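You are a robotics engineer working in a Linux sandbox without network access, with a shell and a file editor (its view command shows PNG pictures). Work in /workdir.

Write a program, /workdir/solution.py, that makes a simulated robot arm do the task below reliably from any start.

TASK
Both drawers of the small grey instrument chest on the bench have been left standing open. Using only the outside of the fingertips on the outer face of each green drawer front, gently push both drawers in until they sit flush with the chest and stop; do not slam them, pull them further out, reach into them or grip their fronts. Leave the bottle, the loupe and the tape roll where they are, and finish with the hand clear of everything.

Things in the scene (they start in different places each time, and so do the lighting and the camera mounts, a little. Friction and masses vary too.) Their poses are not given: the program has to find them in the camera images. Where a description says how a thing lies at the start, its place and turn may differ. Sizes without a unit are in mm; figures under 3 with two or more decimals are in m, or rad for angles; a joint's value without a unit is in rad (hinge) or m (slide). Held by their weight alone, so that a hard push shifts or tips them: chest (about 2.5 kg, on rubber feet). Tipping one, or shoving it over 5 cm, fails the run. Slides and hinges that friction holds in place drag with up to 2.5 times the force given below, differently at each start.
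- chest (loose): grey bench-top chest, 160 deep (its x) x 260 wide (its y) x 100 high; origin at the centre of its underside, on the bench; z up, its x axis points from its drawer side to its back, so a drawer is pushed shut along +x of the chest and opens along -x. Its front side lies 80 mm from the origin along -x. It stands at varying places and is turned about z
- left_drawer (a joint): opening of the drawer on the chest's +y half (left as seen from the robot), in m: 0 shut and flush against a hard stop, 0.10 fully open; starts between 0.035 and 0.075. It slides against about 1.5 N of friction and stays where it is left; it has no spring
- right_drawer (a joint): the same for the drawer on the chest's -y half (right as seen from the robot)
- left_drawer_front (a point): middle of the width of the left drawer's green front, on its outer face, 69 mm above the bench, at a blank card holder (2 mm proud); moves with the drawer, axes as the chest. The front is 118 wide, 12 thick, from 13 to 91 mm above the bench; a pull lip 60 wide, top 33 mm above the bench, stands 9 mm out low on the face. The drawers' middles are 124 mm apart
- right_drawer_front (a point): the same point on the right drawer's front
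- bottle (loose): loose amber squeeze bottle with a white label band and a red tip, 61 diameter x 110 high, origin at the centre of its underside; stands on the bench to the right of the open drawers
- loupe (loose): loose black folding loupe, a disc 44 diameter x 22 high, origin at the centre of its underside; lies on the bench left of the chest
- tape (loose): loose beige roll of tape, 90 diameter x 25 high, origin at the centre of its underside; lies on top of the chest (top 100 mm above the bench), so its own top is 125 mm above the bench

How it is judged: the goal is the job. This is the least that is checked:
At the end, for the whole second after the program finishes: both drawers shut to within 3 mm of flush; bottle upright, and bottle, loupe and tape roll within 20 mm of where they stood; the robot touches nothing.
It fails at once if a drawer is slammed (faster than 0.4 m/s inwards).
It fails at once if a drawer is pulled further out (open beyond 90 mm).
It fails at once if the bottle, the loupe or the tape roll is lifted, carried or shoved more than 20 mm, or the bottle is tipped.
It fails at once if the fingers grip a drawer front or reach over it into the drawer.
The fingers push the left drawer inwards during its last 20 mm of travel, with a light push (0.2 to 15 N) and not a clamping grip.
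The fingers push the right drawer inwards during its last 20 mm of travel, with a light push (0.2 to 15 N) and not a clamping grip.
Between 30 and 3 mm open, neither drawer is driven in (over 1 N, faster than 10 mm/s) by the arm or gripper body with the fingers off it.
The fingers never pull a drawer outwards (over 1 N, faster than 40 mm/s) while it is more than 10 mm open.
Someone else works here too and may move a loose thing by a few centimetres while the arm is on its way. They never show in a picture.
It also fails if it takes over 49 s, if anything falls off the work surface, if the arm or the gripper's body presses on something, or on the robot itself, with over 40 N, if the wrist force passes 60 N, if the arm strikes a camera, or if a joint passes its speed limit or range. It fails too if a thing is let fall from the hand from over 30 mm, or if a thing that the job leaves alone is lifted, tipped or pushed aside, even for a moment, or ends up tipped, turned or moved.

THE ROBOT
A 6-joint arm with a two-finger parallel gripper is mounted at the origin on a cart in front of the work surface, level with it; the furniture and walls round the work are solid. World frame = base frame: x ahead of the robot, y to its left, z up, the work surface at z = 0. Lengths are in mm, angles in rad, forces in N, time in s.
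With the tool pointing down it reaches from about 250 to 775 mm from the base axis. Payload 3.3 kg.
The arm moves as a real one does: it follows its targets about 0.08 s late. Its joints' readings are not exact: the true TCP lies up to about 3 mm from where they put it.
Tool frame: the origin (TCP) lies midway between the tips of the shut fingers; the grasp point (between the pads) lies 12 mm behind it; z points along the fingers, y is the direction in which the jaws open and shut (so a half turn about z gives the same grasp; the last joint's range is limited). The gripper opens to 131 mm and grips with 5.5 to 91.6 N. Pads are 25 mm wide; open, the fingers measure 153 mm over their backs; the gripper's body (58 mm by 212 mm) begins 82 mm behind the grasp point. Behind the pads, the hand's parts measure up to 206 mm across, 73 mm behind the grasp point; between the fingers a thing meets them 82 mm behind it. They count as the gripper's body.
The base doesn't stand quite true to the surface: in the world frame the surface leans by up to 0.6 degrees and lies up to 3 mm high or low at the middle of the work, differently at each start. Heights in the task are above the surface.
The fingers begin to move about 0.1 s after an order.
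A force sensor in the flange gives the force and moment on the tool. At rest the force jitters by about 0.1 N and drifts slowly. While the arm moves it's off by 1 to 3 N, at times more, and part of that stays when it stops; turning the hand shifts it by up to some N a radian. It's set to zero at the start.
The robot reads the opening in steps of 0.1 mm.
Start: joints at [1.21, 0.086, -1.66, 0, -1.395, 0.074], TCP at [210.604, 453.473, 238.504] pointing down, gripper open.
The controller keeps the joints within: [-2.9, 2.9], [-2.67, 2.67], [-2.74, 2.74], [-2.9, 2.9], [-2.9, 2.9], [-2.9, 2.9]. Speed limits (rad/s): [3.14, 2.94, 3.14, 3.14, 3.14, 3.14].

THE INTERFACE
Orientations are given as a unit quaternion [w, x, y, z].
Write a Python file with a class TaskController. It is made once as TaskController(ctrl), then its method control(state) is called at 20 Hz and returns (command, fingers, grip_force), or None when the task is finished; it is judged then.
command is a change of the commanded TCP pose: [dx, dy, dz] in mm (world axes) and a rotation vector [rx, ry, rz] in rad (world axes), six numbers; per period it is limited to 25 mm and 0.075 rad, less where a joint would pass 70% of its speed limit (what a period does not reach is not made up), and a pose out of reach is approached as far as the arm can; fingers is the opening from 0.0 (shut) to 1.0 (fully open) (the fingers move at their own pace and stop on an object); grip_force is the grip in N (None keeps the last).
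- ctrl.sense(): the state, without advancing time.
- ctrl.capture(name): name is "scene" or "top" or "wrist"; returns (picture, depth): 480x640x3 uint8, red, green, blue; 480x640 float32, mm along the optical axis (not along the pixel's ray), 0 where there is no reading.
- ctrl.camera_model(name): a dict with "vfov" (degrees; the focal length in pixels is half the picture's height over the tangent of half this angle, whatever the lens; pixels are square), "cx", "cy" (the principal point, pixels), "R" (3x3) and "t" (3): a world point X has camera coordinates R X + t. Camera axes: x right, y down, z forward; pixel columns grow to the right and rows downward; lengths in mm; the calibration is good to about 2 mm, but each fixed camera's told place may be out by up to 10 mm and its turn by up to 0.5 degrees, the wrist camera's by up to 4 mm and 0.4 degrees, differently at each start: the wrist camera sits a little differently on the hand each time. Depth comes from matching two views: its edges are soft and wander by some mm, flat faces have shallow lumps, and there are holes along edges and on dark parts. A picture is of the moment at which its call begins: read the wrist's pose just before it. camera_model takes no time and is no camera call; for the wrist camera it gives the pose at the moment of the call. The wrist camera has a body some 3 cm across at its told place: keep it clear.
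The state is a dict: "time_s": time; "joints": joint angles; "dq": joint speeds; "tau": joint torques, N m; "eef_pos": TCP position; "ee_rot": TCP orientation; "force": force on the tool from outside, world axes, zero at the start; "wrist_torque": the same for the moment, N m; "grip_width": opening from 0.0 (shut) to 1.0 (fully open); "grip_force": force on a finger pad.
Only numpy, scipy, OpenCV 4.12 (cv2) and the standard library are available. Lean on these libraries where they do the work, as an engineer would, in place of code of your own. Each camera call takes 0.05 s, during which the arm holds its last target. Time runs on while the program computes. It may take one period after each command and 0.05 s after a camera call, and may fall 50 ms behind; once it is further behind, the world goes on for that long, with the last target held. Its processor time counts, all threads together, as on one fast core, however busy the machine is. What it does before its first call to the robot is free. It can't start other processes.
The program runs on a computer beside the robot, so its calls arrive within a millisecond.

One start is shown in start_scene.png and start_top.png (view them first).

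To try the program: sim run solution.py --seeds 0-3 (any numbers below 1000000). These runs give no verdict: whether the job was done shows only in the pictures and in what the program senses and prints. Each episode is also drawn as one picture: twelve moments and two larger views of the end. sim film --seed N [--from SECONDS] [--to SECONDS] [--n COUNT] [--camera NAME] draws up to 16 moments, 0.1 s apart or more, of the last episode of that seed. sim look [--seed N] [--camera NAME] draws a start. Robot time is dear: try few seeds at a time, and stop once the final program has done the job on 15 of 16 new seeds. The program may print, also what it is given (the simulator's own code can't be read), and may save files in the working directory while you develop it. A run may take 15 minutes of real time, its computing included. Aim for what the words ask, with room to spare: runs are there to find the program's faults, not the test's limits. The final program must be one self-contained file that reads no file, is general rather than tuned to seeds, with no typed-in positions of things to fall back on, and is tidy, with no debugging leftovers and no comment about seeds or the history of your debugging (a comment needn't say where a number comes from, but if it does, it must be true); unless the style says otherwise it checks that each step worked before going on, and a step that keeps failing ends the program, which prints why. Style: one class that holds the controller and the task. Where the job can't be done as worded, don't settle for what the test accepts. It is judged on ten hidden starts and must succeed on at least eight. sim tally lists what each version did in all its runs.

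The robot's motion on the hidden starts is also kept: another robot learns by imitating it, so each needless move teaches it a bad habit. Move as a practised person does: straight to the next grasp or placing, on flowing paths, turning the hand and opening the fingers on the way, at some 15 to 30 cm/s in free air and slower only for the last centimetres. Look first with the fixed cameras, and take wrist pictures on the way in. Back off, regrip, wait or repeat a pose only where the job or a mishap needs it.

View /workdir/start_scene.png

View /workdir/start_top.png

```bash
cd /workdir; ls -la; sim --help; python3 -c "import numpy, scipy, cv2; print(numpy.__version__, scipy.__version__, cv2.__version__)"; nproc
```

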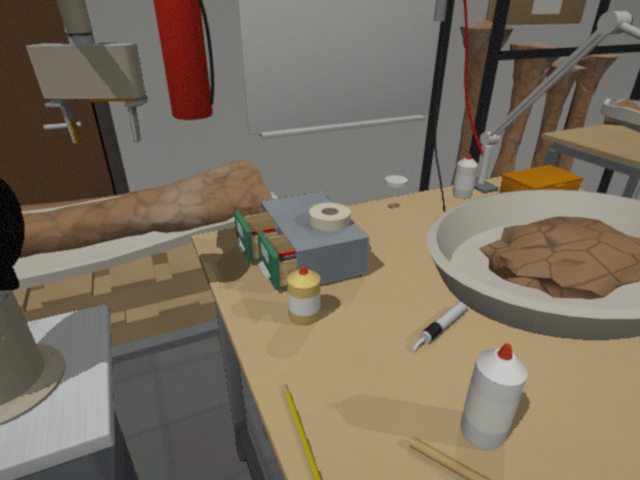

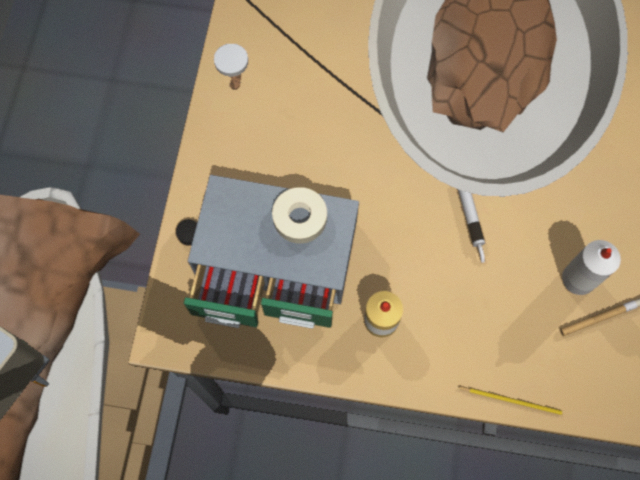

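```text
total 908
drwxr-xr-x  3 agent agent   4096 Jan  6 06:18 .
drwxr-xr-x 23 root  root    4096 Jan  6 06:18 ..
drwxr-xr-x  2 agent agent   4096 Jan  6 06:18 pics
-rw-r--r--  1 agent agent 454938 Jan  1  1970 start_scene.png
-rw-r--r--  1 agent agent 456079 Jan  1  1970 start_top.png
usage: sim [-h] {run,look,film,tally} ...

positional arguments:
  {run,look,film,tally}

options:
  -h, --help            show this help message and exit
2.3.5 1.16.1 4.12.0
4
```

```bash
cd /workdir; sim run --help; sim look --help; sim film --help; sim tally --help; ls pics
cat > probe.py <<'E'
import numpy as np, pickle, time
class TaskController:
    def __init__(s, ctrl):
        s.c=ctrl
        d={'state':ctrl.sense()}
        for n in ('scene','top','wrist'):
            m=ctrl.camera_model(n); d[n]=(m,)+tuple(ctrl.capture(n)); print(n,m)
        print(d['state'])
        pickle.dump(d,open('/workdir/data/p_%d.pkl'%int(time.time()*1000),'wb'))
    def control(s,state): return None
E
mkdir -p data
```

```text
usage: sim run [-h] [--seeds SEEDS] [--film] program

positional arguments:
  program

options:
  -h, --help     show this help message and exit
  --seeds SEEDS
  --film
usage: sim look [-h] [--seed SEED] [--camera CAMERA]

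options:
  -h, --help       show this help message and exit
  --seed SEED
  --camera CAMERA
usage: sim film [-h] [--seed SEED] [--from START] [--to STOP] [--n N]
                [--camera CAMERA]

options:
  -h, --help       show this help message and exit
  --seed SEED
  --from START
  --to STOP
  --n N
  --camera CAMERA
usage: sim tally [-h] [program]

positional arguments:
  program

options:
  -h, --help  show this help message and exit
```

```bash
cd /workdir; time sim run probe.py --seeds 0-3; ls data pics; for s in 4 5 6 7; do sim look --seed $s; done
```

```text
seed 0: ran (1.45 s)
  peaks (forces smoothed over 0.04 s; joint_speed as a share of its limit): {'wrist_N': 0.04, 'joint_speed': 0.0}
  printed:
    scene {'vfov': 59.14076849938364, 'cx': 318.160185983233, 'cy': 243.11358217394877, 'R': array([[ 0.90843211, -0.41668274, -0.03356492],
           [-0.22514481, -0.42003326, -0.879137  ],
           [ 0.35222283,  0.80619325, -0.47538566]]), 't': array([-458.93741068,  227.36347191,  655.40180695])}
    top {'vfov': 33.6883521445113, 'cx': 316.8657898659293, 'cy': 248.41285924238838, 'R': array([[ 0.12721725, -0.99186432, -0.00457562],
           [-0.94986898, -0.12050003, -0.28849379],
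           [ 0.28559534,  0.04104763, -0.95747083]]), 't': array([  16.38544979,  572.56815134, 1236.74693494])}
    wrist {'vfov': 50.06251968533919, 'cx': 329.80020215050286, 'cy': 244.49030650542744, 'R': array([[ 9.07352664e-01, -4.20369698e-01, -6.77881765e-04],
           [-4.05670411e-01, -8.76045226e-01,  2.60722610e-01],
           [-1.10193740e-01, -2.36292358e-01, -9.65413518e-01]]), 't': array([ 22.26484946, 449.76923707, 557.58942956])}
    {'time_s': 0.0, 'joints': array([ 1.20998849e+00,  8.64925582e-02, -1.66076572e+00,  1.19009866e-04,
           -1.39519845e+00,  7.39679952e-02]), 'dq': array([ 0.0013174 , -0.00067642, -0.00249733, -0.00074212, -0.0019574 ,
           -0.00050859]), 'tau': array([-2.59652055e-02, -2.87762753e+01,  2.30150698e+01, -9.89125661e-01,
           -1.34003699e-02,  2.80998895e-03]), 'eef_pos': array([210.49482993, 453.28219994, 238.08619989]), 'ee_rot': array([ 2.11774648e-04,  8.42978567e-01,  5.37946973e-01, -3.81104952e-04]), 'force': array([0., 0., 0.]), 'wrist_torque': array([-6.27189659e-05, -8.82475888e-04,  5.33818842e-04]), 'grip_force': 0.0, 'grip_width': 0.9998932764140877}
seed 1: ran (1.45 s)
  peaks (forces smoothed over 0.04 s; joint_speed as a share of its limit): {'wrist_N': 0.02, 'joint_speed': 0.0}
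  printed:
    scene {'vfov': 59.14076849938364, 'cx': 318.160185983233, 'cy': 243.11358217394877, 'R': array([[ 0.90649581, -0.4221035 , -0.00969478],
           [-0.21237656, -0.43600714, -0.874525  ],
           [ 0.36491307,  0.79481219, -0.48488353]]), 't': array([-484.0203059 ,  228.91369836,  625.32493955])}
    top {'vfov': 33.6883521445113, 'cx': 316.8657898659293, 'cy': 248.41285924238838, 'R': array([[ 0.08833233, -0.99602254, -0.01168326],
           [-0.96297909, -0.08239108, -0.2566768 ],
           [ 0.25469328,  0.0339236 , -0.96642668]]), 't': array([  31.93231355,  534.3258439 , 1246.43014099])}
    wrist {'vfov': 50.06251968533919, 'cx': 329.80020215050286, 'cy': 244.49030650542744, 'R': array([[ 9.07353884e-01, -4.20367063e-01, -6.80018931e-04],
           [-4.05667046e-01, -8.76045963e-01,  2.60725370e-01],
           [-1.10196086e-01, -2.36294316e-01, -9.65412771e-01]]), 't': array([ 22.26861511, 449.7657733 , 557.5906136 ])}
    {'time_s': 0.0, 'joints': array([ 1.21000664e+00,  8.65016515e-02, -1.66078938e+00,  1.06494597e-04,
           -1.39519839e+00,  7.40076183e-02]), 'dq': array([-0.00039616,  0.00046217, -0.00253372, -0.00026882,  0.00279658,
            0.00251399]), 'tau': array([-1.80892137e-01, -2.84600664e+01,  1.91362766e+01, -1.00838344e+00,
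            2.22887143e-02,  6.53619469e-03]), 'eef_pos': array([210.48693605, 453.27473427, 238.07129892]), 'ee_rot': array([ 2.26507709e-04,  8.42983749e-01,  5.37938839e-01, -3.90500473e-04]), 'force': array([0., 0., 0.]), 'wrist_torque': array([0.0102284 , 0.00681854, 0.00385417]), 'grip_force': 0.0, 'grip_width': 0.9998932764140877}
seed 2: ran (1.45 s)
  peaks (forces smoothed over 0.04 s; joint_speed as a share of its limit): {'wrist_N': 0.02, 'joint_speed': 0.0}
  printed:
    scene {'vfov': 59.14076849938364, 'cx': 318.160185983233, 'cy': 243.11358217394877, 'R': array([[ 0.91100632, -0.41238714,  0.00208026],
           [-0.19782316, -0.44142703, -0.87521893],
           [ 0.36184731,  0.79691845, -0.48372255]]), 't': array([-467.33036404,  205.02518564,  652.08613059])}
    top {'vfov': 33.6883521445113, 'cx': 316.8657898659293, 'cy': 248.41285924238838, 'R': array([[ 0.10876165, -0.99391333, -0.01752716],
           [-0.95296699, -0.09923102, -0.28636886],
           [ 0.28288658,  0.04784876, -0.95795912]]), 't': array([  19.25317865,  556.46857699, 1264.35955665])}
    wrist {'vfov': 50.06251968533919, 'cx': 329.80020215050286, 'cy': 244.49030650542744, 'R': array([[ 9.07352493e-01, -4.20370069e-01, -6.77097258e-04],
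           [-4.05670848e-01, -8.76044745e-01,  2.60723548e-01],
           [-1.10193543e-01, -2.36293482e-01, -9.65413266e-01]]), 't': array([ 22.27374497, 449.76963614, 557.58681813])}
    {'time_s': 0.0, 'joints': array([ 1.21002269e+00,  8.65087927e-02, -1.66077685e+00,  1.16923480e-04,
           -1.39520966e+00,  7.40195219e-02]), 'dq': array([-0.00078277, -0.00124207,  0.00155825,  0.0015483 ,  0.00206879,
           -0.00192908]), 'tau': array([ 1.23525540e-02, -2.26163532e+01,  2.30002340e+01, -9.84203602e-01,
           -1.96416846e-02, -5.04383775e-03]), 'eef_pos': array([210.47669941, 453.28040106, 238.07304799]), 'ee_rot': array([ 2.24160533e-04,  8.42983123e-01,  5.37939818e-01, -3.95924250e-04]), 'force': array([0., 0., 0.]), 'wrist_torque': array([-0.00015702,  0.00148596,  0.00112055]), 'grip_force': 0.0, 'grip_width': 0.9998932764140877}
seed 3: ran (1.45 s)
  peaks (forces smoothed over 0.04 s; joint_speed as a share of its limit): {'wrist_N': 0.02, 'joint_speed': 0.0}
  printed:
    scene {'vfov': 59.14076849938364, 'cx': 318.160185983233, 'cy': 243.11358217394877, 'R': array([[ 0.92251694, -0.38458247,  0.03253966],
           [-0.15668725, -0.45023078, -0.87905708],
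           [ 0.3527203 ,  0.8058465 , -0.47560469]]), 't': array([-468.51022084,  202.34656023,  643.05609663])}
    top {'vfov': 33.6883521445113, 'cx': 316.8657898659293, 'cy': 248.41285924238838, 'R': array([[ 1.50528097e-01, -9.88605660e-01,  3.75712989e-04],
           [-9.48688130e-01, -1.44557015e-01, -2.81236737e-01],
           [ 2.78086542e-01,  4.19775965e-02, -9.59638347e-01]]), 't': array([  -7.68048905,  550.64520166, 1256.27172598])}
    wrist {'vfov': 50.06251968533919, 'cx': 329.80020215050286, 'cy': 244.49030650542744, 'R': array([[ 9.07350801e-01, -4.20373726e-01, -6.73715274e-04],
           [-4.05675322e-01, -8.76043050e-01,  2.60722282e-01],
           [-1.10191001e-01, -2.36293261e-01, -9.65413610e-01]]), 't': array([ 22.26507133, 449.77020713, 557.58968607])}
    {'time_s': 0.0, 'joints': array([ 1.21000386e+00,  8.65046953e-02, -1.66079182e+00,  1.11700423e-04,
           -1.39517365e+00,  7.39996776e-02]), 'dq': array([-1.20679007e-03,  1.46312978e-03, -2.92306610e-05,  1.47290541e-03,
           -1.87394315e-04, -1.50279281e-03]), 'tau': array([ 2.06441546e-01, -2.88426808e+01,  2.30046336e+01, -9.45106850e-01,
           -1.29831365e-02, -1.06995527e-03]), 'eef_pos': array([210.48913567, 453.28170142, 238.06838413]), 'ee_rot': array([ 2.18685314e-04,  8.42982610e-01,  5.37940633e-01, -3.84321432e-04]), 'force': array([0., 0., 0.]), 'wrist_torque': array([-0.00805225,  0.0012612 ,  0.00613843]), 'grip_force': 0.0, 'grip_width': 0.9998932764140877}
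4 run
data:
p_1799216371866.pkl
p_1799216371925.pkl
p_1799216371968.pkl
p_1799216371989.pkl

pics:
picture: /workdir/pics/look_1.png
picture: /workdir/pics/look_2.png
picture: /workdir/pics/look_3.png
picture: /workdir/pics/look_4.png

real	0m9.909s
user	0m0.034s
sys	0m0.004s
```

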